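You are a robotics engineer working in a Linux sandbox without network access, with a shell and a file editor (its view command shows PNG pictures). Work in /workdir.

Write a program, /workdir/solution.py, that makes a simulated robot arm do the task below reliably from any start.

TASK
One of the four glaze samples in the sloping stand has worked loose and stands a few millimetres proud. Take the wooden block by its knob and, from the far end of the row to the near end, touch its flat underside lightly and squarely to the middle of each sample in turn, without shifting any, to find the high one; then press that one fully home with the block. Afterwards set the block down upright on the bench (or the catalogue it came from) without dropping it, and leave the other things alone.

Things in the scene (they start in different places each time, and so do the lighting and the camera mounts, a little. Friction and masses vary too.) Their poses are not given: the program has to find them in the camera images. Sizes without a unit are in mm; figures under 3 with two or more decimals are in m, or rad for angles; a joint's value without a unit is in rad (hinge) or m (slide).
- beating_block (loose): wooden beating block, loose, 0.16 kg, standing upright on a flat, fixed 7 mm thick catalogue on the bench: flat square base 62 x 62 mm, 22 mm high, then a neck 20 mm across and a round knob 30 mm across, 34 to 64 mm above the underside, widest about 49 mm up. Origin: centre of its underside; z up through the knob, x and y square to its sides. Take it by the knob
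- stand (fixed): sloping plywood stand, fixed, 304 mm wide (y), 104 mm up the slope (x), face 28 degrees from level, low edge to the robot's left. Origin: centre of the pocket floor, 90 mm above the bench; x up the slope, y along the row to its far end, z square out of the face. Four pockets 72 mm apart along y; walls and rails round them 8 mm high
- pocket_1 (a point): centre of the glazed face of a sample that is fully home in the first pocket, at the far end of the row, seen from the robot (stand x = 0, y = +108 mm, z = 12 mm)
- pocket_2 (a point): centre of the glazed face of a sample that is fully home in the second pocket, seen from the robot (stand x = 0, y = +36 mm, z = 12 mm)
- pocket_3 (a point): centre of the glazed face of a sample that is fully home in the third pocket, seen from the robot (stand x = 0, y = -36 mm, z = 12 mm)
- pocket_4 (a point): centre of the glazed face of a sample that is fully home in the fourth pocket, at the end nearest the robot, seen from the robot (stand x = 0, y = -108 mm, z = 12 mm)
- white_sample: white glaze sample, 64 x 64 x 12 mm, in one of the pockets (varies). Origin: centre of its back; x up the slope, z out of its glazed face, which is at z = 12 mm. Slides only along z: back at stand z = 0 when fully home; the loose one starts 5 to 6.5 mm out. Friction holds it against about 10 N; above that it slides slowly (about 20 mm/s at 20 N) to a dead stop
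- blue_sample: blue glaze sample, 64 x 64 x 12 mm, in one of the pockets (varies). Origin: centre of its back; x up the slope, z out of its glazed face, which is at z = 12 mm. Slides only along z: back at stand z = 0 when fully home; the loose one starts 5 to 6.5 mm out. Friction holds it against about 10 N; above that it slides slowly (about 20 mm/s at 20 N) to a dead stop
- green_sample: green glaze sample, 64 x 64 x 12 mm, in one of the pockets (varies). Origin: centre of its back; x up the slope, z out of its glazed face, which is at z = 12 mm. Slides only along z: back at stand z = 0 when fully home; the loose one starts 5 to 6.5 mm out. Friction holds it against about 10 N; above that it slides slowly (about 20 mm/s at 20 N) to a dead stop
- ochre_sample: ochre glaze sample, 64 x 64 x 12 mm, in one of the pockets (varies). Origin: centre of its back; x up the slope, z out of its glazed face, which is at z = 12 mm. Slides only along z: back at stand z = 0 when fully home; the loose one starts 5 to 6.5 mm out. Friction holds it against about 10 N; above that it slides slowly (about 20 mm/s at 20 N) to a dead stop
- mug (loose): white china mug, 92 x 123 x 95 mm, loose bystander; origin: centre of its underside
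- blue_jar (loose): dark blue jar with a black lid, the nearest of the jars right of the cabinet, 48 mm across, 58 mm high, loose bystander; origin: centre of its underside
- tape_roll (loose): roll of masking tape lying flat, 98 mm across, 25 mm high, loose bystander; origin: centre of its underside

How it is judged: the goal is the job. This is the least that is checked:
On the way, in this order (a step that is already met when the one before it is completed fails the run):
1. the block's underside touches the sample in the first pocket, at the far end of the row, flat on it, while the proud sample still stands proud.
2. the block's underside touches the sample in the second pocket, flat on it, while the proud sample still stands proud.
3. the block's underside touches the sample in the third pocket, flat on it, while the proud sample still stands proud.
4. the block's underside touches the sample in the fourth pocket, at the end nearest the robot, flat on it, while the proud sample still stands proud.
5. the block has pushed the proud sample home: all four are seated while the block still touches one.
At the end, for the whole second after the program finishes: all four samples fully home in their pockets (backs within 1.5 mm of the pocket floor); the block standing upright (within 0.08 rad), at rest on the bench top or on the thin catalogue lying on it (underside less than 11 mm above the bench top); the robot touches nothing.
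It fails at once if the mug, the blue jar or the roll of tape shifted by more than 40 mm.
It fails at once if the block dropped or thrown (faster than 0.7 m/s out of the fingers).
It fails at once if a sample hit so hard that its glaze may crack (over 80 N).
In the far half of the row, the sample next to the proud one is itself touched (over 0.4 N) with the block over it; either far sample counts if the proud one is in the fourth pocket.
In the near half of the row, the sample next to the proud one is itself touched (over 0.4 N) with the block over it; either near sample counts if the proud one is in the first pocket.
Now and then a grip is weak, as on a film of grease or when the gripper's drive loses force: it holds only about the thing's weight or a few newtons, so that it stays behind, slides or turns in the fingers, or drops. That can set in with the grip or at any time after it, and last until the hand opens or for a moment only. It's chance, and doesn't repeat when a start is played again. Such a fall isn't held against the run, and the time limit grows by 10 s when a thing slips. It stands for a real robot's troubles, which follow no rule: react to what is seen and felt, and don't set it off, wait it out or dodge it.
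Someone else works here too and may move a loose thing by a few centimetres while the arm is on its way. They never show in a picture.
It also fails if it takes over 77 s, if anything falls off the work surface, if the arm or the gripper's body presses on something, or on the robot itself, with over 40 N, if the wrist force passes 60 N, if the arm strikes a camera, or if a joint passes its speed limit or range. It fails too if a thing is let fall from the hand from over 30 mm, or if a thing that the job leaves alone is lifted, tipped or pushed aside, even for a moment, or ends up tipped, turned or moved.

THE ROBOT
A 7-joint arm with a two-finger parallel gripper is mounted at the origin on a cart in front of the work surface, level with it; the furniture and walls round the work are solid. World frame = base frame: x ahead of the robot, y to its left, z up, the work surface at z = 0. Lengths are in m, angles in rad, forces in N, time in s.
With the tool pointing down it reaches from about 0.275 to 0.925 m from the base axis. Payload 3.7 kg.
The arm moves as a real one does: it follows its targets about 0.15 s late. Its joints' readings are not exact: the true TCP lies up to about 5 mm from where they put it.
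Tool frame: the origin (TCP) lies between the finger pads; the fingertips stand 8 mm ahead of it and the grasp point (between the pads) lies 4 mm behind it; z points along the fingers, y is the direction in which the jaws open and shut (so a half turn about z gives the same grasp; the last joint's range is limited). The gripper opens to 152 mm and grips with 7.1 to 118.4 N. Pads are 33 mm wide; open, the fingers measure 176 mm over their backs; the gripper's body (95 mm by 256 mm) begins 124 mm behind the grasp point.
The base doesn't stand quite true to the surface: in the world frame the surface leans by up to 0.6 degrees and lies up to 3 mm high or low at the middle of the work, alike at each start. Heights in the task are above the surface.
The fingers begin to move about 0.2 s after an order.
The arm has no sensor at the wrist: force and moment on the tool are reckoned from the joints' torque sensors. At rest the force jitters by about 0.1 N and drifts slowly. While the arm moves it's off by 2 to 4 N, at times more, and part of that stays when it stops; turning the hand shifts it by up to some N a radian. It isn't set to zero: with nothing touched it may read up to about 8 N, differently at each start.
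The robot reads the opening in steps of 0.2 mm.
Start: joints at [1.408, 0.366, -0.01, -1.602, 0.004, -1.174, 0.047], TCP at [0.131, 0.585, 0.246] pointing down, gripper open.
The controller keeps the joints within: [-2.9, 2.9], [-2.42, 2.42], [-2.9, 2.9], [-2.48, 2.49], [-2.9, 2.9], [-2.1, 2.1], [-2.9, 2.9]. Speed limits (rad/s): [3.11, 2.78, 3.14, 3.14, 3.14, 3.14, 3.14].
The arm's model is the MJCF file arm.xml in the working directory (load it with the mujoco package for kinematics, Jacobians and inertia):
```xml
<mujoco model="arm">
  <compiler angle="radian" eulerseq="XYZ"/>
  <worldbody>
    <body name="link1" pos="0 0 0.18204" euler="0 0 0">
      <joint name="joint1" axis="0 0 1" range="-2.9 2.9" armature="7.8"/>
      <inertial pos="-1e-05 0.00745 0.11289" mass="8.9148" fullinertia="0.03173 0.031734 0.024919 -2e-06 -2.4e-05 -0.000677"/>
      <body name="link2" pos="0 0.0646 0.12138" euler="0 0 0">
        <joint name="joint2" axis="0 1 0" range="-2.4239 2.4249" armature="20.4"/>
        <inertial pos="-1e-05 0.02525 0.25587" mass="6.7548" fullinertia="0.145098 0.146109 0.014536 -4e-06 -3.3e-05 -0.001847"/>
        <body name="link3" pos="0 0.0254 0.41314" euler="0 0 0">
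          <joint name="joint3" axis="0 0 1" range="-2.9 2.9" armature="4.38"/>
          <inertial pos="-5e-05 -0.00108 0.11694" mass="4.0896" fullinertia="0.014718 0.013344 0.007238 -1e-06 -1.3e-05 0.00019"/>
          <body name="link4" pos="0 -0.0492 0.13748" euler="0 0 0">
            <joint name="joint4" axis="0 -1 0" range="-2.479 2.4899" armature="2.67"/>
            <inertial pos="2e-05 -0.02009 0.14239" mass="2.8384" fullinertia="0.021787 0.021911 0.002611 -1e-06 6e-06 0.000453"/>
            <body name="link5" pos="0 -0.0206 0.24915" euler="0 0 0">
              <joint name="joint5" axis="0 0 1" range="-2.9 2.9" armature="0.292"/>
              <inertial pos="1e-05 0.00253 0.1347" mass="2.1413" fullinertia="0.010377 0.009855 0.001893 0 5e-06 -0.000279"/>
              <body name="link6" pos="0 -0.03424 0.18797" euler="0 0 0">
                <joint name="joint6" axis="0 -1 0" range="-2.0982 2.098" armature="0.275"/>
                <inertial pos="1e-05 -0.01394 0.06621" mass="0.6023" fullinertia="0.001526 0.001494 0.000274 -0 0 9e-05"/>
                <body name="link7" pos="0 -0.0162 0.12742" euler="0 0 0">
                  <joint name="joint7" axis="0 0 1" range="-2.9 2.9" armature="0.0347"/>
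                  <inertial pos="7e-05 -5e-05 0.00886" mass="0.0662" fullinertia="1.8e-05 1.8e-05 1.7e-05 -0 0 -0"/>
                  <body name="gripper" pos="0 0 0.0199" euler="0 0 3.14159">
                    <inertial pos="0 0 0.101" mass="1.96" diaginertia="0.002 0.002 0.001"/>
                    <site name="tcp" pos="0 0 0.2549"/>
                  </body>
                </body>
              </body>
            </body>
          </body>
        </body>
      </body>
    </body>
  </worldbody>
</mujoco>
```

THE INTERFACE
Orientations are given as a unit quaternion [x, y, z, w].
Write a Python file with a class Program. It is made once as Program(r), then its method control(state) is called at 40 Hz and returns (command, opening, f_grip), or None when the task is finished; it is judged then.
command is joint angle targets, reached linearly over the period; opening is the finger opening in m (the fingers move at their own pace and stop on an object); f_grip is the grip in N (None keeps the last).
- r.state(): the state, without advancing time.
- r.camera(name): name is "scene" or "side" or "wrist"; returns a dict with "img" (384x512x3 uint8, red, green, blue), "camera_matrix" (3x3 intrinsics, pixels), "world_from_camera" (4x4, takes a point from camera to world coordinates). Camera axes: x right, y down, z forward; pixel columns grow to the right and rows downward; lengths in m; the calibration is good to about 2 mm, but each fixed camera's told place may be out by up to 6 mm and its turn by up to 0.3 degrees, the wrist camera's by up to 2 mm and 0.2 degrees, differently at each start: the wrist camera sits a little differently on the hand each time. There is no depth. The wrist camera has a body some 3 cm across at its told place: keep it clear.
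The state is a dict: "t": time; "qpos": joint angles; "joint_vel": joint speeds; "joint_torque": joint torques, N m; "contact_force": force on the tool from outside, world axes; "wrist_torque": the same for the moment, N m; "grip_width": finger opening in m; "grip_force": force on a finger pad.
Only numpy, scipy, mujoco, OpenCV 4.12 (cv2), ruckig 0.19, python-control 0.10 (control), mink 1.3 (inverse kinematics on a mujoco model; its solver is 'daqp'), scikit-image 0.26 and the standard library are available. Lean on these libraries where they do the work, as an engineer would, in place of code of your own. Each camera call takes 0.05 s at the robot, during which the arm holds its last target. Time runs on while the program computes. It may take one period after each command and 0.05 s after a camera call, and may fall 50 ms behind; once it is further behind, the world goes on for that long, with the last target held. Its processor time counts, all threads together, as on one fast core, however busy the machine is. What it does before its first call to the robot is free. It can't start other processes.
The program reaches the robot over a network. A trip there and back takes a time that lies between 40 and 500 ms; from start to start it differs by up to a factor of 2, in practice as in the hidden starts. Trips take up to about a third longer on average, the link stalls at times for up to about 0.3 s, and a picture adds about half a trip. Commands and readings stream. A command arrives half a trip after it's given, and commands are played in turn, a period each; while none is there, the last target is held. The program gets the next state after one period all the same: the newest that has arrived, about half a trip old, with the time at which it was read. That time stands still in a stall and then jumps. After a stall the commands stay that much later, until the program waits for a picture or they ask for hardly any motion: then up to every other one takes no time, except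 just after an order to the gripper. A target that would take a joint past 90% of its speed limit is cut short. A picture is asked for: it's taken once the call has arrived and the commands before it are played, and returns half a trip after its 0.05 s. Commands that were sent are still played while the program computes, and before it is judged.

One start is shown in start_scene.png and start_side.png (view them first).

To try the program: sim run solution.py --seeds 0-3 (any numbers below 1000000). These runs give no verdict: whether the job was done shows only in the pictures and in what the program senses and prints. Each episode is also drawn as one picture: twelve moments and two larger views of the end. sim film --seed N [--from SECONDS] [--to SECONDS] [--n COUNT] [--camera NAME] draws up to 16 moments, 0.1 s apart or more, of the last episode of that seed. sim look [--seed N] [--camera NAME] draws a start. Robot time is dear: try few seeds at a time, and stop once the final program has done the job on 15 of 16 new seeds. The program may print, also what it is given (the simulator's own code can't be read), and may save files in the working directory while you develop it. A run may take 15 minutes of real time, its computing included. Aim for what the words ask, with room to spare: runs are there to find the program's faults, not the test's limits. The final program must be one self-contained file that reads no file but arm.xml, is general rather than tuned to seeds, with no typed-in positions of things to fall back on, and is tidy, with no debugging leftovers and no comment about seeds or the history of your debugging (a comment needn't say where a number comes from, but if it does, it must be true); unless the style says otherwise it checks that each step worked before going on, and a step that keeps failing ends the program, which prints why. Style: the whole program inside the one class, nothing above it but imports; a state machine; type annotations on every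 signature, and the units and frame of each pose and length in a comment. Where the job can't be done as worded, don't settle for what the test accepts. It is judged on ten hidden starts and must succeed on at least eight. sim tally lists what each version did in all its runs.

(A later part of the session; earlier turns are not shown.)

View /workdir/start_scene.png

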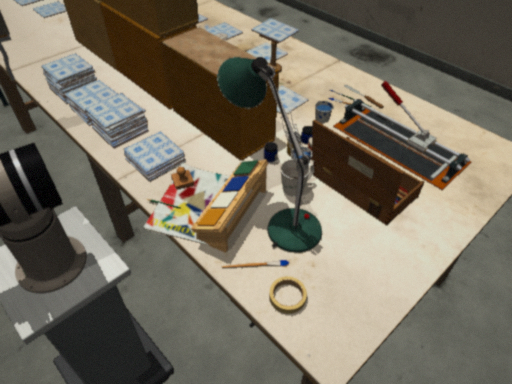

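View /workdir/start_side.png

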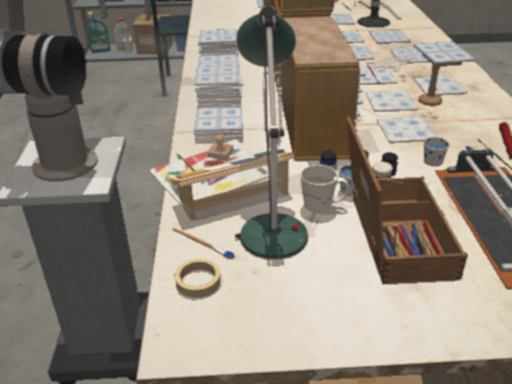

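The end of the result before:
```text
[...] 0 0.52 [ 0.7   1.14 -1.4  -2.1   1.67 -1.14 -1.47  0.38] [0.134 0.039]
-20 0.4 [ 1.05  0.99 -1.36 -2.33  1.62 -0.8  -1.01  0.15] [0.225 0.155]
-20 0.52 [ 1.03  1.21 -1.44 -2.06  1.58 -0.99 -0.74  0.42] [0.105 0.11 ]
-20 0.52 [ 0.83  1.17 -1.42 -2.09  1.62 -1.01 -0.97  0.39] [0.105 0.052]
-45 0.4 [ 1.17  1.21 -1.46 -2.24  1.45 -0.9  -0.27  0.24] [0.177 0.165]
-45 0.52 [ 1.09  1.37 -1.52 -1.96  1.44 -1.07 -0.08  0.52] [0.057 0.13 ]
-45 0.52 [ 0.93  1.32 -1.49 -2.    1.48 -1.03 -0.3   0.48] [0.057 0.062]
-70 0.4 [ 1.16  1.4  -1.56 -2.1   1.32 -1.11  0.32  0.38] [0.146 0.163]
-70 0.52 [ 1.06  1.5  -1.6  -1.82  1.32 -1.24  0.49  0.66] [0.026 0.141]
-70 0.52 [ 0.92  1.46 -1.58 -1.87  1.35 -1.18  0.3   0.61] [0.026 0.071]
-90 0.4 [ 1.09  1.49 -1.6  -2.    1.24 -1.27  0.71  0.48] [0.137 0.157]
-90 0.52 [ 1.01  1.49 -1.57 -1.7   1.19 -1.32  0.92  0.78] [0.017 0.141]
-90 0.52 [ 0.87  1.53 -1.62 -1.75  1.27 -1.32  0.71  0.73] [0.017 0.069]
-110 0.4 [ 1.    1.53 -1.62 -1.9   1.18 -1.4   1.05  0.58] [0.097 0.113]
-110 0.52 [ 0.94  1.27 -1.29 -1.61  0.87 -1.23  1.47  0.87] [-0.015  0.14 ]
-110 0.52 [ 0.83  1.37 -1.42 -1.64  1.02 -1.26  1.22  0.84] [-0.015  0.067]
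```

```bash
cd /workdir/dev; python -c "
from u import *
from coarse import classes
P,L=pickle.load(open(glob.glob('p1_*.pkl')[0],'rb'))
W=[p['img'] for p in P if p['name']=='wrist']
def row(im,y,x,n):
  f=im[y:y+n,x:x+n].astype(float)+4
  g=lambda a:cv2.applyColorMap(np.clip(a*170,0,255).astype('uint8'),cv2.COLORMAP_TURBO)
  return np.hstack([cv2.resize(a,(560,560),interpolation=cv2.INTER_NEAREST) for a in (im[y:y+n,x:x+n,::-1],g(np.log(f[...,0]/f[...,1])),g(np.log(f[...,1]/f[...,2])))])
cv2.imwrite('/tmp/a.png',np.vstack([row(W[2],100,165,112),row(W[1],40,200,140),row(W[1],170,200,140)]))
f=W[2][135:170,190:205].reshape(-1,3).mean(0)+4;print(np.log(f[:2]/f[1:]))
"
```

View /tmp/a.png

```text
[0.3801 0.4607]
```

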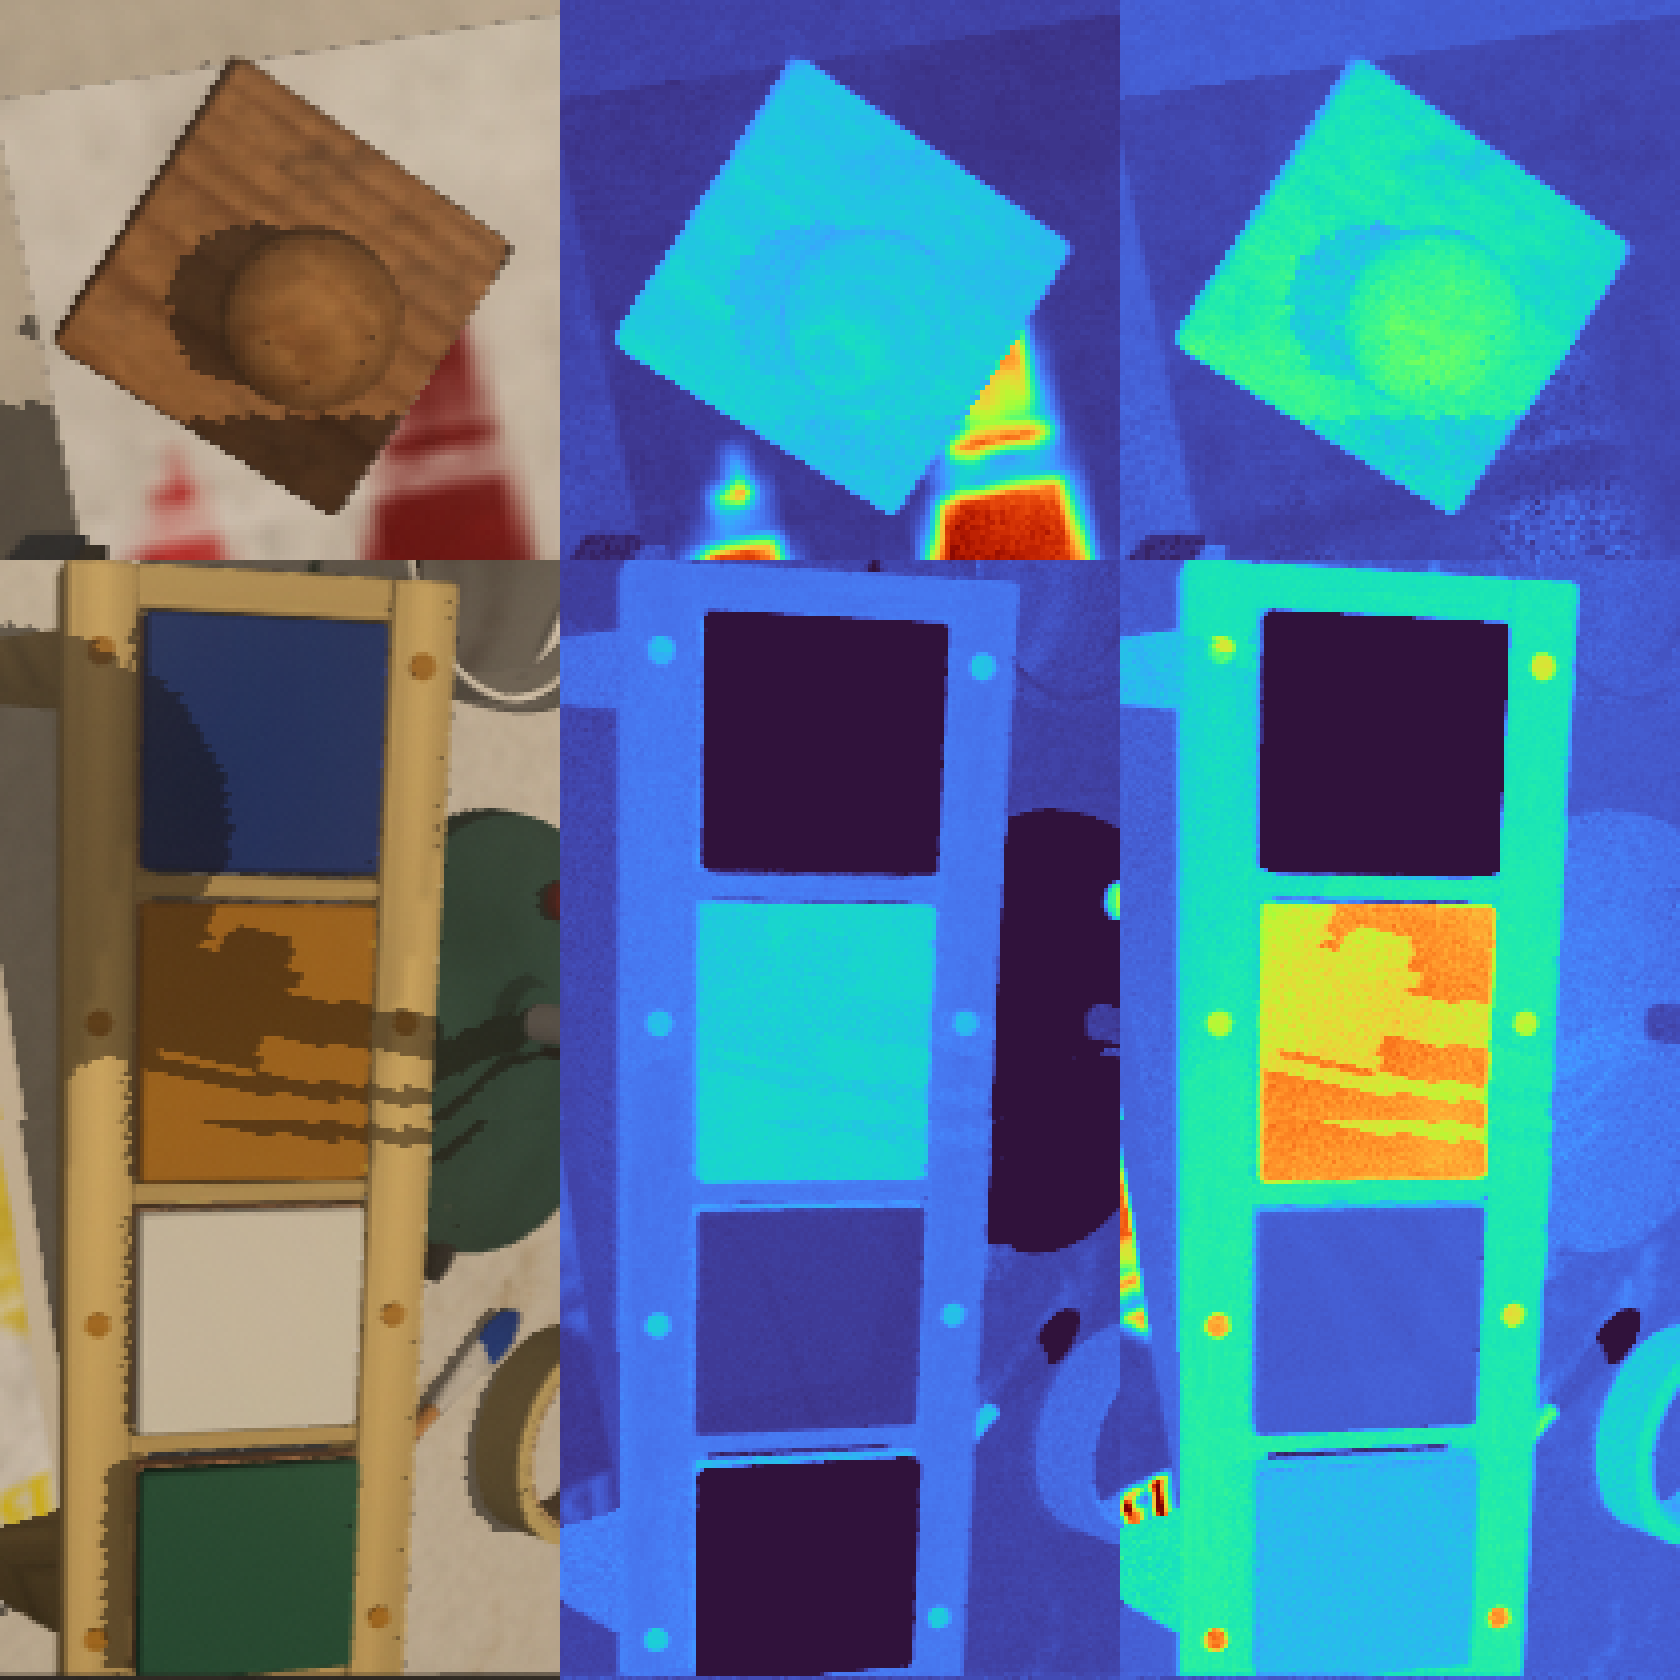

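```bash
cd /workdir; cat > solution.py <<'E'
import itertools
from collections import Counter, deque
from typing import Any, Callable, Generator, Optional, Sequence

import cv2
import mink
import mujoco
import numpy as np
import ruckig
from scipy.optimize import least_squares
from scipy.spatial.transform import Rotation


class Program:
    """Find the proud glaze sample by touch with the beating block, and press it home.

    A state machine: each state is a generator that yields once per control period and
    returns the name of the next state.

        survey -> view_stand -> find_block -> grasp -> carry -> touch (x4) -> press
               -> set_down -> withdraw

    Units are m, rad, N and s. A pose is a 4x4 matrix, in the world frame unless its comment
    names another. The stand, block and tool frames are those of the task.
    """

    PERIOD = 0.025  # s

    # The stand; lengths in m, stand frame.
    SLOPE = np.radians(28.0)  # rad, face from level
    STAND_HEIGHT = 0.090  # origin above the bench
    POCKET_Y = (0.108, 0.036, -0.036, -0.108)  # far to near
    PITCH = 0.072
    SAMPLE_HALF = 0.032
    FACE_Z = 0.012  # glazed face of a seated sample
    PROUD_MIN, PROUD_MAX = 0.005, 0.0065

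    # The block; lengths in m, block frame.
    BASE_HALF = 0.031
    BASE_HEIGHT = 0.022
    KNOB_Z = 0.049
    KNOB_RADIUS = 0.015
    CATALOGUE = 0.007  # m above the bench
    WOOD = np.array([0.40, 0.50])  # its colour, as log(red/green) and log(green/blue)

    # The hand holds the round knob turned and leaning back about the jaw axis, which lets the
    # wide gripper body pass between the lamp and the cabinet at the far end of the row.
    HOLD_TURN = np.radians(-40.0)  # rad about block z
    HOLD_LEAN = np.radians(22.0)  # rad about tool y
    # For the near pair the square block gets a quarter turn, or the elbow would fold too far.
    POCKET_TURN = (np.pi / 2, np.pi / 2, 0.0, 0.0)  # rad about stand z
    GRASP_HEADING = np.radians(-30.0)  # rad, preferred heading of tool x on the bench, world
    GRASP_BACK = 0.004  # m, grasp point behind the TCP along tool z
    ELBOW_OUT = np.array([1.0, 1.15, -1.45, -2.0, 1.3, -0.9, -1.0])  # rad, joint posture
    OPEN_WIDE, OPEN_LOOK, OPEN_NARROW = 0.150, 0.100, 0.048  # m between the pads
    GRIP = 80.0  # N

    TOUCH_SPEED = 0.003  # m/s
    TOUCH_FORCE = 2.5  # N, well below the 10 N at which a sample slides
    PRESS_FORCE = 24.0  # N
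    MAX_TRIES = 3

    def __init__(self, r: Any) -> None:
        self.robot = r
        self.model = mujoco.MjModel.from_xml_path("arm.xml")
        self.target = mink.Configuration(self.model)  # commanded joints
        self.sensed = mink.Configuration(self.model)  # measured joints
        self.tool_task = mink.FrameTask("tcp", "site", position_cost=1.0, orientation_cost=0.3)
        self.elbow_task = mink.PostureTask(self.model, cost=[0, 0.003, 0, 0, 0, 0, 0])
        self.elbow_task.set_target(self.ELBOW_OUT)
        self.limits = [mink.ConfigurationLimit(self.model, min_distance_from_limits=0.04)]
        cv2.setNumThreads(1)

        self.stand = np.eye(4)  # pose of the stand
        self.block = np.eye(4)  # pose of the block where it last stood
        self.hold = np.eye(4)  # pose of the held block, tool frame
        self.held_view = np.eye(4)  # the same as the wrist camera saw it at the grasp
        self.wood = self.WOOD
        self.holding = False
        self.over_stand = False
        self.heights: list[float] = []  # m, stand z of the faces touched so far
        self.pressed = False
        self.failure: Optional[str] = None
        self.tries: Counter = Counter()
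        self.opening = self.OPEN_WIDE

        self.reading = r.state()
        self.stale = 0  # periods since the last new reading
        self.target.update(self.reading["qpos"])
        self.states = {
            "survey": self.survey, "view_stand": self.view_stand,
            "find_block": self.find_block, "grasp": self.grasp, "carry": self.carry,
            "touch": self.touch, "press": self.press, "set_down": self.set_down,
            "withdraw": self.withdraw,
        }
        self.state = "survey"
        self.running = self.survey()

    def control(self, state: dict) -> Optional[tuple[np.ndarray, float, float]]:
        self.stale = self.stale + 1 if state["t"] <= self.reading["t"] else 0
        self.reading = state
        self.sensed.update(state["qpos"])
        while self.state != "done":
            try:
                next(self.running)
                return self.target.q, self.opening, self.GRIP
            except StopIteration as end:
                self.state = end.value
                if self.state != "done":
                    self.running = self.states[self.state]()
        print(f"Gave up: {self.failure}." if self.failure else "Job done.")
        return None

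    def retry(self, why: str, state: str) -> str:
        """Go to `state` for another try, or wind up if the same thing keeps going wrong."""
        self.tries[why] += 1
        print(f"{self.reading['t']:.1f} s: {why}")
        if self.tries[why] <= self.MAX_TRIES:
            return state
        winding_up, self.failure = self.failure is not None, why
        return "set_down" if self.holding and not winding_up else "done"

    # ------------------------------------------------------------------ states

    def survey(self) -> Generator[None, None, str]:
        """Find the stand and the block roughly with the scene camera."""
        yield
        view = self.picture("scene")
        stand = self.search_stand(view)
        if stand is None:
            return self.retry("the stand is not in the scene picture", "survey")
        self.stand = stand
        block = self.search_block(view)
        if block is None:
            return self.retry("the block is not in the scene picture", "survey")
        self.block = block
        return "view_stand"

    def view_stand(self) -> Generator[None, None, str]:
        """Measure the stand with the wrist camera, from its low side, away from the lamp."""
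        lookout = self.pose((-0.030, -0.012, 0.165), "ZXY", (np.pi / 2, np.pi - 0.2, 0))  # stand
        yield from self.swing_to(self.stand @ lookout)
        yield from self.settle()
        view = self.picture("wrist")
        rough = self.search_stand(view)
        stand = None if rough is None else self.fit_stand(view, rough)
        if stand is None:
            return self.retry("the samples can't be made out from the wrist", "survey")
        self.stand = stand
        return "find_block"

    def find_block(self) -> Generator[None, None, str]:
        """Measure the block with the wrist camera from above where it was last seen."""
        self.opening = self.OPEN_LOOK
        yield from self.move(self.raised(self.grasp_pose(self.block), 0.085))
        yield from self.settle()
        view = self.picture("wrist")
        rough = self.search_block(view)
        block = None if rough is None else self.fit_resting_block(view, rough)
        if block is None:
            rough = self.search_block(self.picture("scene"))
            self.block = self.block if rough is None else rough
            return self.retry("the block can't be made out from the wrist", "find_block")
        self.block = block
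        return "grasp"

    def grasp(self) -> Generator[None, None, str]:
        """Check from close by that the block is still there, take its knob and lift it."""
        self.opening = self.OPEN_NARROW
        yield from self.move(self.raised(self.grasp_pose(self.block), 0.042))
        yield from self.settle()
        block = self.fit_resting_block(self.picture("wrist"), self.block)
        if block is None or self.apart(block, self.block)[0] > 0.004:
            return self.retry("the block has been moved", "find_block")
        hand = self.grasp_pose(self.block)
        arrived = yield from self.move(hand, speed=0.06, guard=15.0)
        if arrived:
            yield from self.settle()
            yield from self.work_fingers(0.0)
            self.hold = np.linalg.inv(self.tool()) @ self.block
            self.hold[1, 3] = 0.0  # the jaws centre the knob
            seen = self.fit_held_block(self.picture("wrist"), self.hold, tilting=False)
            if self.knob_in_fingers() and seen is not None:
                self.held_view, self.holding = seen, True
                yield from self.move(self.raised(hand, 0.015))
                yield from self.settle()
                return self.check_hold() or ("set_down" if self.pressed else "carry")
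        yield from self.work_fingers(self.OPEN_NARROW)
        yield from self.move(self.raised(hand, 0.06))
        return self.retry("the fingers missed the knob", "find_block")

    def carry(self) -> Generator[None, None, str]:
        """Bring the block to the low side of the stand, parallel to the samples."""
        yield from self.move(self.raised(self.commanded(), 0.07))
        yield from self.move(self.porch(self.next_pocket()))
        self.over_stand = True
        return "touch" if len(self.heights) < 4 else "press"

    def touch(self) -> Generator[None, None, str]:
        """Touch the next sample lightly and note the height of its face."""
        pocket = self.next_pocket()
        yield from self.move(self.over(pocket, self.travel_height()))
        yield from self.settle()
        if trouble := self.check_hold():
            return trouble
        start = self.highest_face() + (0.002 if self.heights else 0.005)  # m, stand z
        yield from self.move(self.over(pocket, start), speed=0.03)
        met = yield from self.feel(self.stand[:3, 2], 0.022, self.TOUCH_SPEED, self.TOUCH_FORCE)
        yield from self.wait(0.3)
        height = self.underside_height()
        yield from self.move(self.over(pocket, self.travel_height()))
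        if trouble := self.check_hold():
            return trouble
        if not met:
            return self.retry(f"nothing felt in pocket {pocket + 1}", "touch")
        self.heights.append(height)
        if len(self.heights) < 4:
            return "touch"
        print("Faces at stand z", np.round(np.array(self.heights) * 1e3, 1), "mm")
        second, first = np.sort(self.steps())[-2:]
        if first < 0.003 or first - second < 0.002:
            self.heights.clear()
            return self.retry("no one sample stands out", "touch")
        return "press"

    def press(self) -> Generator[None, None, str]:
        """Press the high sample until it stops dead, and check how far it went."""
        pocket = self.next_pocket()
        yield from self.move(self.over(pocket, self.travel_height()))
        yield from self.settle()
        if trouble := self.check_hold():
            return trouble
        yield from self.move(self.over(pocket, self.heights[pocket] + 0.003), speed=0.03)
        stopped = yield from self.push(self.stand[:3, 2])
        travel = self.heights[pocket] - self.underside_height()  # m, down stand z
        yield from self.move(self.over(pocket, self.travel_height()))
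        self.pressed = stopped and travel > self.steps()[pocket] - 0.0015
        print(f"Pressed the sample in pocket {pocket + 1} in by {travel * 1e3:.1f} mm")
        if trouble := self.check_hold():
            return trouble
        return "set_down" if self.pressed else self.retry("the sample is not home", "press")

    def set_down(self) -> Generator[None, None, str]:
        """Stand the block where it was taken from, feeling for the surface, and let go."""
        hand = self.block @ np.linalg.inv(self.hold)
        if self.over_stand:
            yield from self.move(self.porch(self.next_pocket()))
            yield from self.move(self.raised(hand, 0.085))
            self.over_stand = False
        yield from self.move(self.raised(hand, 0.008))
        met = yield from self.feel(np.array([0.0, 0.0, 1.0]), 0.025, 0.006, 4.0)
        if not met:
            return self.retry("the bench was not felt under the block", "set_down")
        yield from self.work_fingers(self.OPEN_NARROW)
        self.holding = False
        return "withdraw"

    def withdraw(self) -> Generator[None, None, str]:
        """Lift the hand clear and see that the block stands."""
        yield from self.move(self.raised(self.commanded(), 0.085))
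        if not self.pressed and not self.failure:
            return "find_block"
        yield from self.work_fingers(self.OPEN_LOOK)
        view = self.picture("wrist")
        rough = self.search_block(view)
        if rough is None or self.fit_resting_block(view, rough) is None:
            return self.retry("the block is not seen standing", "find_block")
        return "done"

    # ------------------------------------------------------------------ the job's geometry

    def steps(self) -> np.ndarray:
        """Height (m, stand z) of each face over its partner, touched at the same hand turn."""
        heights = np.array(self.heights)
        return heights - heights[[1, 0, 3, 2]]

    def next_pocket(self) -> int:
        """Index of the pocket to touch next or, once all are touched, of the one to press."""
        return len(self.heights) if len(self.heights) < 4 else int(np.argmax(self.steps()))

    def highest_face(self) -> float:
        """Stand z (m) of the proud face at its highest, going by the touches so far."""
        return min(self.heights, default=self.FACE_Z) + self.PROUD_MAX

    def travel_height(self) -> float:
        """Stand z (m) at which the block's underside moves along the row."""
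        return self.FACE_Z + self.PROUD_MAX + 0.012

    def underside_height(self) -> float:
        """Stand z (m) of the middle of the held block's underside."""
        return float((np.linalg.inv(self.stand) @ self.tool() @ self.hold)[2, 3])

    def over(self, pocket: int, height: float) -> np.ndarray:
        """Tool pose with the block square over a pocket, its underside at stand z `height`."""
        block = self.pose((0, self.POCKET_Y[pocket], height), "z", self.POCKET_TURN[pocket])
        return self.stand @ block @ np.linalg.inv(self.hold)

    def porch(self, pocket: int) -> np.ndarray:
        """Tool pose with the block off the stand's low edge, on the way to or from a pocket."""
        place = (-0.075, np.clip(self.POCKET_Y[pocket], -0.036, 0.072), 0.045)  # m, stand frame
        block = self.pose(place, "z", self.POCKET_TURN[pocket])
        return self.stand @ block @ np.linalg.inv(self.hold)

    def grasp_pose(self, block: np.ndarray) -> np.ndarray:
        """Tool pose that takes the knob of a block with the given pose."""
        knob = self.pose((0, 0, self.KNOB_Z), "ZXY", (self.HOLD_TURN, np.pi, self.HOLD_LEAN))
        return block @ knob @ self.pose((0, 0, self.GRASP_BACK))

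    def knob_in_fingers(self) -> bool:
        return abs(self.reading["grip_width"] - 2 * self.KNOB_RADIUS) < 0.004

    def check_hold(self) -> Optional[str]:
        """None if the block sits in the hand as it was taken, else the state that deals with it."""
        if self.reading["grip_width"] < 0.010:
            self.holding = False
            return self.retry("the block was lost from the fingers", "find_block")
        seen = self.fit_held_block(self.picture("wrist"), self.held_view, tilting=True)
        if seen is not None:
            shift, turn = self.apart(seen, self.held_view)
            if shift < 0.003 and turn < 0.05:
                return None
            self.hold = seen
        return self.retry("the block slipped in the fingers", "set_down")

    # ------------------------------------------------------------------ motion

    @staticmethod
    def pose(position: Sequence[float], axes: str = "z", angles: Any = 0.0) -> np.ndarray:
        """Pose from a position (m) and Euler angles (rad), in the caller's frame."""
        pose = np.eye(4)
        pose[:3, :3] = Rotation.from_euler(axes, angles).as_matrix()
        pose[:3, 3] = position
        return pose

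    @staticmethod
    def nudged(pose: np.ndarray, step: np.ndarray) -> np.ndarray:
        """`pose` shifted by step[:3] (m) and turned in place by step[3:] (rad), parent axes."""
        result = pose.copy()
        result[:3, :3] = cv2.Rodrigues(step[3:])[0] @ pose[:3, :3]
        result[:3, 3] += step[:3]
        return result

    @staticmethod
    def step_between(start: np.ndarray, goal: np.ndarray) -> np.ndarray:
        """The step that `nudged` needs to take one pose to the other."""
        turn = Rotation.from_matrix(goal[:3, :3] @ start[:3, :3].T).as_rotvec()
        return np.r_[goal[:3, 3] - start[:3, 3], turn]

    def apart(self, one: np.ndarray, other: np.ndarray) -> tuple[float, float]:
        """Distance (m) and angle (rad) between two poses in the same frame."""
        step = self.step_between(one, other)
        return float(np.linalg.norm(step[:3])), float(np.linalg.norm(step[3:]))

    def raised(self, pose: np.ndarray, height: float) -> np.ndarray:
        """`pose` moved up world z by `height` (m)."""
        return self.pose((0, 0, height)) @ pose

    def tool(self) -> np.ndarray:
        """Measured pose of the tool."""
        return self.sensed.get_transform_frame_to_world("tcp", "site").as_matrix()

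    def commanded(self) -> np.ndarray:
        """Commanded pose of the tool."""
        return self.target.get_transform_frame_to_world("tcp", "site").as_matrix()

    def solve(self, joints: mink.Configuration, goal: np.ndarray, rounds: int = 2) -> None:
        """Step `joints` towards a tool pose; two rounds a period stay within the speed limits."""
        self.tool_task.set_target(mink.SE3.from_matrix(goal))
        for _ in range(rounds):
            step = mink.solve_ik(joints, [self.tool_task, self.elbow_task], 1.0, "daqp",
                                 damping=1e-7, limits=self.limits)
            joints.integrate_inplace(step, min(1.0, 0.027 / max(np.abs(step).max(), 1e-9)))

    def profile(self, speed: float, acceleration: float) -> list[float]:
        """Progress from 0 to 1, one value a period, within limits given in 1/s and 1/s^2."""
        wish, path = ruckig.InputParameter(1), ruckig.Trajectory(1)
        wish.current_position, wish.target_position = [0.0], [1.0]
        wish.max_velocity, wish.max_acceleration = [speed], [acceleration]
        wish.max_jerk = [8.0 * acceleration]
        ruckig.Ruckig(1).calculate(wish, path)
        times = np.arange(self.PERIOD, path.duration, self.PERIOD)
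        return [path.at_time(t)[0][0] for t in times] + [1.0]

    def swing_to(self, goal: np.ndarray) -> Generator[None, None, None]:
        """Go to a tool pose in joint space, arriving with the elbow out to the left."""
        end = mink.Configuration(self.model, self.ELBOW_OUT)
        self.solve(end, goal, rounds=60)
        start, span = self.target.q, end.q - self.target.q
        most = max(np.abs(span).max(), 1e-3)  # rad
        for share in self.profile(1.1 / most, 2.0 / most):
            self.target.update(start + share * span)
            yield

    def move(self, goal: np.ndarray, speed: float = 0.3,
             guard: float = np.inf) -> Generator[None, None, bool]:
        """Go straight to a tool pose; stop, and return False, if the force changes by `guard`."""
        start, force = self.commanded(), self.reading["contact_force"]
        step = self.step_between(start, goal)
        length, angle = np.maximum(self.apart(start, goal), 1e-4)
        for share in self.profile(min(speed / length, 1.3 / angle), min(0.7 / length, 3 / angle)):
            if np.linalg.norm(self.reading["contact_force"] - force) > guard:
                return False
            self.solve(self.target, self.nudged(start, share * step))
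            yield
        return True

    def wait(self, duration: float) -> Generator[None, None, None]:
        """Hold still until the readings are `duration` (s) newer."""
        end = self.reading["t"] + duration
        while self.reading["t"] < end:
            yield

    def settle(self) -> Generator[None, None, None]:
        """Hold still until the arm has caught up with its target."""
        end = self.reading["t"] + 1.5
        while self.reading["t"] < end:
            distance, angle = self.apart(self.tool(), self.commanded())
            if distance < 0.001 and angle < 0.005:
                return
            yield

    def work_fingers(self, opening: float) -> Generator[None, None, None]:
        """Order an opening (m) and wait until the fingers reach it or have stopped."""
        self.opening = opening
        first, end = self.reading["grip_width"], self.reading["t"] + 2.0
        while self.reading["t"] < end and abs(self.reading["grip_width"] - opening) > 0.003:
            before = self.reading["grip_width"]
            yield from self.wait(0.1)
            if abs(before - first) > 0.002 and abs(self.reading["grip_width"] - before) < 0.0005:
                return

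    def feel(self, normal: np.ndarray, reach: float, speed: float,
             threshold: float) -> Generator[None, None, bool]:
        """Creep against a surface's `normal` (world) for up to `reach` (m), until it is felt.

        The force reading wanders, so contact is a rise over its own recent level.
        """
        start, depth = self.commanded(), 0.0
        recent: deque = deque(maxlen=32)
        while depth < reach:
            if self.stale < 2:
                recent.append(self.reading["contact_force"] @ normal)
                if len(recent) > 12 and recent[-1] - np.median(recent) > threshold:
                    return True
                depth += speed * self.PERIOD
                self.solve(self.target, self.pose(-depth * normal) @ start)
            yield
        return False

    def push(self, normal: np.ndarray) -> Generator[None, None, bool]:
        """Lean against `normal` (world) with the pressing force; True once nothing gives."""
        yield from self.settle()
        start, depth = self.commanded(), 0.0
        zero, end = self.reading["contact_force"] @ normal, self.reading["t"] + 8.0
        loaded: deque = deque(maxlen=20)  # m, stand z of the underside while under full load
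        while self.reading["t"] < end and depth < 0.022:
            if self.stale < 2:
                force = self.reading["contact_force"] @ normal - zero
                loaded.append(self.underside_height())
                if force < 0.85 * self.PRESS_FORCE:
                    loaded.clear()
                if len(loaded) == loaded.maxlen and np.ptp(loaded) < 0.0004:
                    return True
                depth += np.clip(1 - force / self.PRESS_FORCE, -1, 1) * 0.007 * self.PERIOD
                self.solve(self.target, self.pose(-depth * normal) @ start)
            yield
        return False

    # ------------------------------------------------------------------ vision

    def picture(self, name: str) -> dict:
        """A camera's picture, with its shadow-proof colour ratios and where the hand hides it."""
        view = dict(self.robot.camera(name))
        rgb = view["img"].astype(np.float32) + 4.0
        some = rgb[::4, ::4].reshape(-1, 3)
        bright = np.median(some[some[:, 2] >= np.percentile(some[:, 2], 85)], axis=0)
        logs = np.log(rgb / np.sqrt(bright))  # takes out half of the light's colour cast
        view["chroma"] = np.ascontiguousarray(logs[..., :2] - logs[..., 1:], np.float32)
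        view["hidden"] = np.zeros(rgb.shape[:2], np.uint8)
        if name == "wrist":
            now = self.robot.state()
            self.sensed.update(now["qpos"])
            view["tool"] = self.tool()
            half = now["grip_width"] / 2
            # Boxes (m, tool frame) round the gripper's body and round each finger's tip and root.
            parts = [((-0.05, 0.043), (-0.13, 0.13), (-0.14, -0.125))]
            for side in (-1, 1):
                parts.append(((-0.018, 0.018), side * (half + np.array([-0.001, 0.014])), (-0.05, 0.009)))
                parts.append(((-0.018, 0.018), side * (half + np.array([0.004, 0.026])), (-0.13, -0.035)))
            for part in parts:
                corners = self.placed(view["tool"], np.array(list(itertools.product(*part))))
                self.paint(view["hidden"], self.project(view, corners))
        return view

    @staticmethod
    def placed(pose: np.ndarray, points: np.ndarray) -> np.ndarray:
        """Points (m) given in a pose's own frame, in its parent frame."""
        return points @ pose[:3, :3].T + pose[:3, 3]

    @staticmethod
    def project(view: dict, points: np.ndarray) -> np.ndarray:
        """Pixels (column, row) of world points (m)."""
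        camera = view["world_from_camera"]
        rays = (points - camera[:3, 3]) @ camera[:3, :3] @ view["camera_matrix"].T
        return rays[..., :2] / np.maximum(rays[..., 2:], 1e-3)

    @staticmethod
    def paint(mask: np.ndarray, pixels: np.ndarray) -> None:
        """Fill the convex hull of `pixels` with ones."""
        cv2.fillConvexPoly(mask, cv2.convexHull(np.round(pixels * 16).astype(np.int32)), 1, shift=4)

    @staticmethod
    def sample(image: np.ndarray, pixels: np.ndarray, outside: float = 0.0) -> np.ndarray:
        """The image's values at a 2-D array of pixels (column, row)."""
        return cv2.remap(image, pixels.astype(np.float32), None, cv2.INTER_LINEAR,
                         borderValue=outside)

    @staticmethod
    def ramp(value: np.ndarray, zero: float, one: float) -> np.ndarray:
        return np.clip((value - zero) / (one - zero), 0.0, 1.0)

    def plan(self, view: dict, image: np.ndarray, height: float) -> tuple[np.ndarray, np.ndarray]:
        """A 4 mm grid of world points (m) at `height` within reach, and the image seen there."""
        x, y = np.meshgrid(np.arange(0.2, 0.9, 0.004), np.arange(-0.6, 0.6, 0.004))
        points = np.dstack([x, y, np.full_like(x, height)])
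        return points, self.sample(image, self.project(view, points))

    def search_stand(self, view: dict) -> Optional[np.ndarray]:
        """Rough pose of the stand: the best row of a blue, green, ochre and white patch."""
        red, yellow = cv2.split(cv2.GaussianBlur(view["chroma"], (0, 0), 0.7))
        ramp = self.ramp
        glazes = np.dstack([
            ramp(yellow, -0.15, -0.35) * ramp(red, 0.1, -0.05),
            ramp(red, -0.1, -0.3) * ramp(yellow, 0.0, 0.15),
            ramp(yellow, 0.4, 0.85) * ramp(red, 0.15, 0.3) * ramp(red, 0.8, 0.6),
            ramp(np.hypot(red, yellow - 0.08), 0.35, 0.2),
        ])
        height = self.STAND_HEIGHT + self.FACE_Z * np.cos(self.SLOPE)  # m, world z of the faces
        points, glazes = self.plan(view, glazes, height)
        glazes = np.sqrt(np.maximum(cv2.blur(glazes, (13, 13)), 0.0))
        blues = np.argwhere(glazes[..., 0] > max(0.3, 0.7 * glazes[..., 0].max()))[:5000, ::-1]
        if not len(blues):
            return None
        best, stand = 0.15, None
        for heading in np.radians(np.arange(-60, 61, 2)):
            along = np.array([np.cos(heading), np.sin(heading)]) * self.PITCH  # m, world
            row = self.sample(glazes, blues[:, None] + np.outer(np.arange(-3, 4), along / 0.004))
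            for order in itertools.permutations(range(4)):
                scores = row[:, 3 + np.array(order) - order[0], range(4)].prod(axis=1)
                if scores.max() > best:
                    best, (column, line) = scores.max(), blues[scores.argmax()]
                    middle = points[line, column] + np.r_[along, 0.0] * (1.5 - order[0])
                    faces = self.pose(middle, "ZY", (heading - np.pi / 2, -self.SLOPE))
                    stand = faces @ self.pose((0, 0, -self.FACE_Z))
        return stand

    def block_outline(self, view: dict, block: np.ndarray) -> list[np.ndarray]:
        """Pixels whose convex hulls are the base, the neck and the knob of a block at a pose."""
        sides = (-self.BASE_HALF, self.BASE_HALF)
        base = np.array(list(itertools.product(sides, sides, (0.0, self.BASE_HEIGHT))))
        neck = base * (0.27, 0.27, 1.0) + (0.0, 0.0, self.BASE_HEIGHT)
        angles = np.linspace(0.0, 2 * np.pi, 16, endpoint=False)
        disc = np.c_[np.cos(angles), np.sin(angles)] @ view["world_from_camera"][:3, :2].T
        knob = self.placed(block, np.array([0.0, 0.0, self.KNOB_Z])) + self.KNOB_RADIUS * disc
        parts = (self.placed(block, base), self.placed(block, neck), knob)
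        return [self.project(view, part) for part in parts]

    def search_block(self, view: dict) -> Optional[np.ndarray]:
        """Rough pose of the upright block: the wood-coloured patch that best fits its outline."""
        red, yellow = cv2.split(cv2.GaussianBlur(view["chroma"], (0, 0), 0.7))
        wood = (self.ramp(red, 0.22, 0.3) * self.ramp(red, 0.85, 0.7)
                * self.ramp(yellow - 0.5 * red, 0.0, 0.1) * self.ramp(yellow - 2 * red, 0.15, 0.0))
        points, seen = self.plan(view, wood, self.CATALOGUE + self.BASE_HEIGHT)
        blobs = 2 * cv2.blur(seen, (15, 15)) - 2.5 * cv2.blur(seen, (35, 35))
        blobs[np.linalg.norm(points - self.stand[:3, 3], axis=2) > 0.4] = -1.0
        best, found = 0.45, None
        for _ in range(3):
            column, line = cv2.minMaxLoc(blobs)[3]
            cv2.circle(blobs, (column, line), 12, -1.0, -1)
            place = (*points[line, column, :2], self.CATALOGUE)  # m, world
            for turn in np.radians(np.arange(-40, 41, 10)):
                block = self.pose(place, "z", self.GRASP_HEADING - self.HOLD_TURN + turn)
                score, block = self.match_outline(view, wood, block)
                if score > best:
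                    best, found = score, block
        return found

    def match_outline(self, view: dict, wood: np.ndarray,
                      block: np.ndarray) -> tuple[float, np.ndarray]:
        """Slide a block pose level to where it has most wood inside and least round it."""
        parts = self.block_outline(view, block)
        low, high = np.vstack(parts).min(axis=0), np.vstack(parts).max(axis=0)
        if np.max(high - low) > 300:
            return 0.0, block
        rim = int(np.max(high - low) / 9) + 1  # pixels
        corner = np.floor(low) - rim
        size = (high - corner).astype(int) + rim + 2
        inside = np.zeros(size[::-1], np.float32)
        for part in parts:
            self.paint(inside, part - corner)
        ring = cv2.dilate(inside, np.ones((2 * rim + 1, 2 * rim + 1))) - inside
        origin = corner - 3 * rim
        window = cv2.warpAffine(wood, np.c_[np.eye(2), -origin], tuple(size + 6 * rim))
        scores = cv2.matchTemplate(window, inside / inside.sum() - ring / ring.sum(), cv2.TM_CCORR)
        _, score, _, where = cv2.minMaxLoc(scores)
        middle = self.placed(block, np.array([0.0, 0.0, self.BASE_HEIGHT]))  # m, world
        pixel = self.project(view, middle) + where - 3 * rim
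        camera = view["world_from_camera"]
        ray = camera[:3, :3] @ np.linalg.solve(view["camera_matrix"], np.r_[pixel, 1.0])
        moved = camera[:3, 3] + ray * (middle[2] - camera[2, 3]) / ray[2]
        return score, self.pose(moved - middle) @ block

    def find_edges(self, view: dict, lines: np.ndarray, colours: np.ndarray,
                   reach: int) -> tuple[np.ndarray, np.ndarray, np.ndarray, np.ndarray]:
        """Look across short world lines (m), up to `reach` pixels, for where a colour ends.

        Each line runs anticlockwise round its colour's patch as the camera sees it. Returns the
        edge pixels, the outward normals, which lines are in view and which of them have an edge.
        """
        ends = self.project(view, lines)
        along = ends[:, 1] - ends[:, 0]
        normals = np.c_[-along[:, 1], along[:, 0]] / np.linalg.norm(along, axis=1, keepdims=True)
        offsets = np.arange(-reach - 2, reach + 2.1, 0.5)  # pixels
        across = ends[:, :1] + offsets[None, :, None] * normals[:, None]
        chroma = self.sample(view["chroma"], across)
        weights = (1.0, 0.5)  # shadows change the second ratio more
        contrast = np.linalg.norm((chroma[:, 6:-2] - chroma[:, 2:-6]) * weights, axis=2)
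        off = np.linalg.norm((chroma - colours[:, None]) * weights, axis=2)
        gate = self.ramp(off[:, :-8], 0.4, 0.1) * (off[:, 8:] > off[:, :-8] + 0.03)
        strength = gate * contrast / (contrast + 0.15)
        peak = (strength * (1 - 0.3 * (offsets[4:-4] / reach) ** 2)).argmax(axis=1)
        near = np.abs(offsets[None, 4:-4] - offsets[4 + peak, None]) <= 1.0
        mass = near * contrast ** 2 + 1e-12
        pixels = ends[:, 0] + normals * (mass @ offsets[4:-4] / mass.sum(axis=1))[:, None]
        in_view = ~self.sample(view["hidden"], across, outside=1).any(axis=1)
        return pixels, normals, in_view, in_view & (strength.max(axis=1) > 0.25)

    def fit(self, view: dict, start: np.ndarray, spread: Sequence[float], reaches: Sequence[int],
            outline: Callable[[np.ndarray], np.ndarray],
            colours: np.ndarray) -> tuple[np.ndarray, float]:
        """Fit a pose to colour edges; returns it and how well the outline agrees, from 0 to 1.

        `outline` gives the lines to look across (m, the pose's own frame). `spread` is how far
        `start` may be out along and about its own axes (m, rad).
        """
        change, pose, agreement = np.zeros(6), start, 0.0
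        for reach in reaches:
            lines = outline(pose)
            pixels, normals, in_view, found = self.find_edges(
                view, self.placed(pose, lines), colours, reach)
            if found.sum() < 12:
                return start, 0.0

            def misfit(trial: np.ndarray) -> np.ndarray:
                moved = start @ self.nudged(np.eye(4), trial * spread)
                gaps = self.project(view, self.placed(moved, lines[found, 0])) - pixels[found]
                gaps = np.sum(gaps * normals[found], axis=1)
                scale = reach / 4  # pixels; edges further off count for less and less
                return np.r_[np.sign(gaps) * scale * np.sqrt(np.log1p((gaps / scale) ** 2)), trial]

            solution = least_squares(misfit, change, method="lm", xtol=1e-3, ftol=1e-3)
            change = solution.x
            pose = start @ self.nudged(np.eye(4), change * spread)
            agreement = float(np.exp(-solution.fun[:-6] ** 2).sum() / in_view.sum())
        return pose, agreement

    @staticmethod
    def dashes(corners: np.ndarray) -> np.ndarray:
        """Short lines every 4 mm round a polygon (m, any frame), leaving out its corners."""
        lines = []
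        for one, other in zip(corners, np.roll(corners, -1, axis=0)):
            length = np.linalg.norm(other - one)
            along = np.arange(0.004, length - 0.003, 0.004)[:, None] + (0.0, 0.001)
            lines.append(one + along[..., None] * (other - one) / length)
        return np.vstack(lines)

    def fit_stand(self, view: dict, rough: np.ndarray) -> Optional[np.ndarray]:
        """Pose of the stand from the rims of the glazed faces, any one of which may be proud."""
        square = self.SAMPLE_HALF * np.array([(1, 1, 0), (-1, 1, 0), (-1, -1, 0), (1, -1, 0)])
        rim = self.dashes(square)
        middles = np.array([(0.0, y, self.FACE_Z) for y in self.POCKET_Y])  # m, stand frame
        patches = self.project(view, self.placed(rough, middles[:, None] + 0.5 * rim[:, 0]))
        colours = np.median(self.sample(view["chroma"], patches), axis=1).repeat(len(rim), axis=0)
        spread = (0.01, 0.01, 0.005, 0.005, 0.005, 0.05)
        flush = np.vstack([rim + middle for middle in middles])
        rough, _ = self.fit(view, rough, spread, (10, 5), lambda _: flush, colours)
        rough = self.pose((*rough[:2, 3], rough[2, 3]), "ZY",
                          (np.arctan2(-rough[0, 1], rough[1, 1]), -self.SLOPE))
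        fits = []
        for lift in np.eye(4) * (self.PROUD_MIN + self.PROUD_MAX) / 2:
            lines = flush + np.outer(lift.repeat(len(rim)), (0, 0, 1))[:, None]
            fits.append(self.fit(view, rough, spread, (4, 3), lambda _: lines, colours))
        stand, agreement = max(fits, key=lambda fit: fit[1])
        return stand if agreement > 0.5 else None

    def fit_block(self, view: dict, start: np.ndarray,
                  spread: Sequence[float]) -> tuple[np.ndarray, float]:
        """Fit the outline of the block's base, with `spread` taken about the knob's centre."""
        knob = self.pose((0, 0, self.KNOB_Z))  # block frame
        sides = (-self.BASE_HALF, self.BASE_HALF)
        levels = (-self.KNOB_Z, self.BASE_HEIGHT - self.KNOB_Z)
        corners = np.array(list(itertools.product(sides, sides, levels)))  # m, from the knob

        def outline(pose: np.ndarray) -> np.ndarray:
            pixels = self.project(view, self.placed(pose, corners)).astype(np.float32)
            return self.dashes(corners[cv2.convexHull(pixels, clockwise=True, returnPoints=False)[:, 0]])

        pose, agreement = self.fit(view, start @ knob, spread, (9, 5, 3), outline, self.wood[None])
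        return pose @ np.linalg.inv(knob), agreement

    def fit_resting_block(self, view: dict, rough: np.ndarray) -> Optional[np.ndarray]:
        """Pose of the block at rest near `rough`; also learns its colour in this light."""
        mask = np.zeros_like(view["hidden"])
        self.paint(mask, self.block_outline(view, rough)[0])
        inside = view["chroma"][mask > view["hidden"]]
        if len(inside) < 200:
            return None
        self.wood = np.median(inside, axis=0)
        block, agreement = self.fit_block(view, rough, (0.01, 0.01, 0.001, 0.001, 0.001, 0.2))
        return block if agreement > 0.55 else None

    def fit_held_block(self, view: dict, hold: np.ndarray, tilting: bool) -> Optional[np.ndarray]:
        """Pose of the block in the tool frame, starting from `hold` in the same frame."""
        spread = (0.001, 0.001, 0.002, 0.1, 0.1, 0.1) if tilting else (0.005, 0.005, 0.002, 0.001, 0.001, 0.1)
        block, agreement = self.fit_block(view, view["tool"] @ hold, spread)
        return np.linalg.inv(view["tool"]) @ block if agreement > 0.45 else None
E
cat > dev/tv.py <<'E'
import sys,os,time;sys.path[:0]=['/workdir','/workdir/dev'];os.chdir('/workdir')
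from u import *
from solution import Program
from scipy.spatial.transform import Rotation as Ro
class R:
    s={'t':0,'qpos':np.zeros(7),'grip_width':.15}
    def state(s): return s.s
    def camera(s,n): return s.c
r=R();p=Program(r)
f0=p.fit;m0=p.match_outline;ag=[];ms=[]
def fit(*a):
    o=f0(*a);ag.append(round(o[1],3));return o
def mo(*a):
    o=m0(*a);ms.append(o[0]);return o
p.fit=fit;p.match_outline=mo
sh=lambda T:None if T is None else np.r_[T[:3,3]*1e3,Ro.from_matrix(T[:3,:3]).as_euler('ZYX',degrees=True)].round(1)
if __name__=='__main__':
  for c in pickle.load(open('dev/looks.pkl','rb')):
    r.c=c;t=time.time();v=p.picture('scene');p.stand=p.search_stand(v);ms.clear();print(sh(p.stand),sh(p.search_block(v)),np.reshape(ms,(3,-1)).max(1),round(time.time()-t,2))
  P,L=pickle.load(open(glob.glob('dev/p1_*.pkl')[0],'rb'))
  r.c=P[0];v=p.picture('scene');p.stand=p.search_stand(v);print(sh(p.stand),sh(p.search_block(v)))
  for c,w in zip([c for c in P if c['name']=='wrist'],(.152,.152,.07,.03)):
    r.c=c;r.s=dict(qpos=c['q'],grip_width=w);v=p.picture('wrist');t=time.time();b=p.search_block(v);ag.clear();print(sh(b),b is not None and sh(p.fit_resting_block(v,b)),ag,p.wood,time.time()-t)
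    t=time.time();s=p.search_stand(v);ag.clear()
    if s is not None: print('stand',sh(s),sh(p.fit_stand(v,s)),ag,time.time()-t)
    im=c['img'][:,:,::-1].copy();im[v['hidden']>0,2]+=40;cv2.imwrite(f'/tmp/h{w}.png',im)
E
python dev/tv.py
```

```text
[ 470.8 -197.3   90.   -64.   -28.     0. ] None [0.4266 0.3923 0.2906] 0.06
[ 491.  -194.7   90.   -72.   -28.     0. ] [491.9  21.9   7.  -30.    0.    0. ] [0.7039 0.2636 0.3015] 0.05
[ 473.4 -155.8   90.   -66.   -28.     0. ] [441.4  32.2   7.    0.    0.    0. ] [0.6538 0.3027 0.2797] 0.04
[ 468.5 -160.    90.   -72.   -28.     0. ] [489.1  15.    7.   10.    0.    0. ] [0.642  0.3093 0.2665] 0.05
[ 479.2 -150.5   90.   -66.   -28.     0. ] [457.9   7.2   7.   40.    0.    0. ] [0.6291 0.3113 0.2909] 0.04
[ 488.2 -175.5   90.   -74.   -28.    -0. ] [486.8  -2.7   7.   10.    0.    0. ] [0.6957 0.3671 0.3687] 0.05
[ 470.9 -185.9   90.   -62.   -28.     0. ] [461.9 -12.9   7.  -30.    0.    0. ] [0.7229 0.4259 0.3092] 0.04
[ 491.8 -161.    90.   -70.   -28.    -0. ] [420.6   6.    7.   50.    0.    0. ] [0.5597 0.235  0.3078] 0.04
[ 495.3 -187.7   90.   -62.   -28.     0. ] [422.8 -12.5   7.  -10.    0.    0. ] [0.6908 0.3901 0.2531] 0.04
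[ 471.6 -169.1   90.   -66.   -28.     0. ] [486.9  33.7   7.  -20.    0.    0. ] [0.635  0.3401 0.3199] 0.04
[ 470.2 -156.8   90.   -68.   -28.     0. ] [457.9  -4.9   7.  -10.    0.    0. ] [0.5937 0.2382 0.3232] 0.04
[ 547.5 -141.7   90.   -64.   -28.     0. ] [450.6  17.3   7.   20.    0.    0. ] [0.668  0.289  0.2838] 0.04
[ 492.1 -193.6   90.   -70.   -28.    -0. ] None [0.2926 0.2657 0.3111] 0.04
[ 490.9 -159.3   90.   -74.   -28.    -0. ] [474.8  37.7   7.  -10.    0.    0. ] [0.6544 0.3031 0.3296] 0.04
[ 474.8 -165.3   90.   -64.   -28.     0. ] [466.9 -20.5   7.    0.    0.    0. ] [0.4994 0.3236 0.3017] 0.04
[ 491.6 -181.1   90.   -66.   -28.     0. ] [475.8  21.8   7.  -10.    0.    0. ] [0.6944 0.2603 0.1854] 0.04
[ 475.6 -197.1   90.   -66.   -28.     0. ] [430.1   1.2   7.  -20.    0.    0. ] [0.7193 0.2808 0.7316] 0.04
[ 466.2 -168.8   90.   -68.   -28.     0. ] [486.1  20.    7.  -30.    0.    0. ] [0.7121 0.2929 0.7338] 0.04
[ 483.6 -186.9   90.   -60.   -28.     0. ] [486.  -12.8   7.  -20.    0.    0. ] [0.6423 0.3953 0.3285] 0.04
[ 492.4 -186.2   90.   -70.   -28.    -0. ] [478.    7.3   7.   10.    0.    0. ] [0.6679 0.2582 0.2848] 0.04
[ 476.4 -194.2   90.   -70.   -28.    -0. ] [472.5  12.1   7.  -20.    0.    0. ] [0.7058 0.718  0.3179] 0.04
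[ 485.  -165.2   90.   -66.   -28.     0. ] [439.6   5.6   7.  -10.    0.    0. ] [0.6698 0.2503 0.3094] 0.04
[ 468.4 -198.2   90.   -70.   -28.    -0. ] [482.    7.3   7.  -20.    0.    0. ] [0.6154 0.4029 0.2963] 0.04
[ 483.2 -194.5   90.   -66.   -28.     0. ] [487.  -20.4   7.  -30.    0.    0. ] [0.6532 0.3769 0.291 ] 0.05
[ 495.  -194.7   90.   -72.   -28.     0. ] [491.6  17.7   7.  -30.    0.    0. ]
[483.    9.9   7.  -10.    0.    0. ] [483.4  10.1   6.  -12.8  -0.    0. ] [0.88] [0.3495 0.4195] 0.061237335205078125
stand [ 485.7 -187.2   90.   -74.   -28.    -0. ] [ 490.1 -198.8   88.4  -70.1  -28.    -0.4] [0.92, 0.934, 0.835, 0.874, 0.922] 0.05128598213195801
[483.1   9.3   7.  -10.    0.    0. ] [483.1   9.8   5.4 -13.1   0.   -0. ] [0.767] [0.4026 0.5375] 0.04940915107727051
stand [ 491.  -202.7   90.   -72.   -28.     0. ] [ 490.  -198.2   89.5  -69.8  -28.1   -0.3] [0.949, 0.921, 0.841, 0.893, 0.965] 0.053021907806396484
[482.9   9.6   7.  -10.    0.    0. ] [482.9   8.7   5.2 -12.4  -0.   -0. ] [0.803] [0.3583 0.4426] 0.05252337455749512
[485.1   8.8   7.  -10.    0.    0. ] [483.    6.9   6.9 -11.6  -0.   -0. ] [0.855] [0.3349 0.397 ] 0.050402164459228516
```

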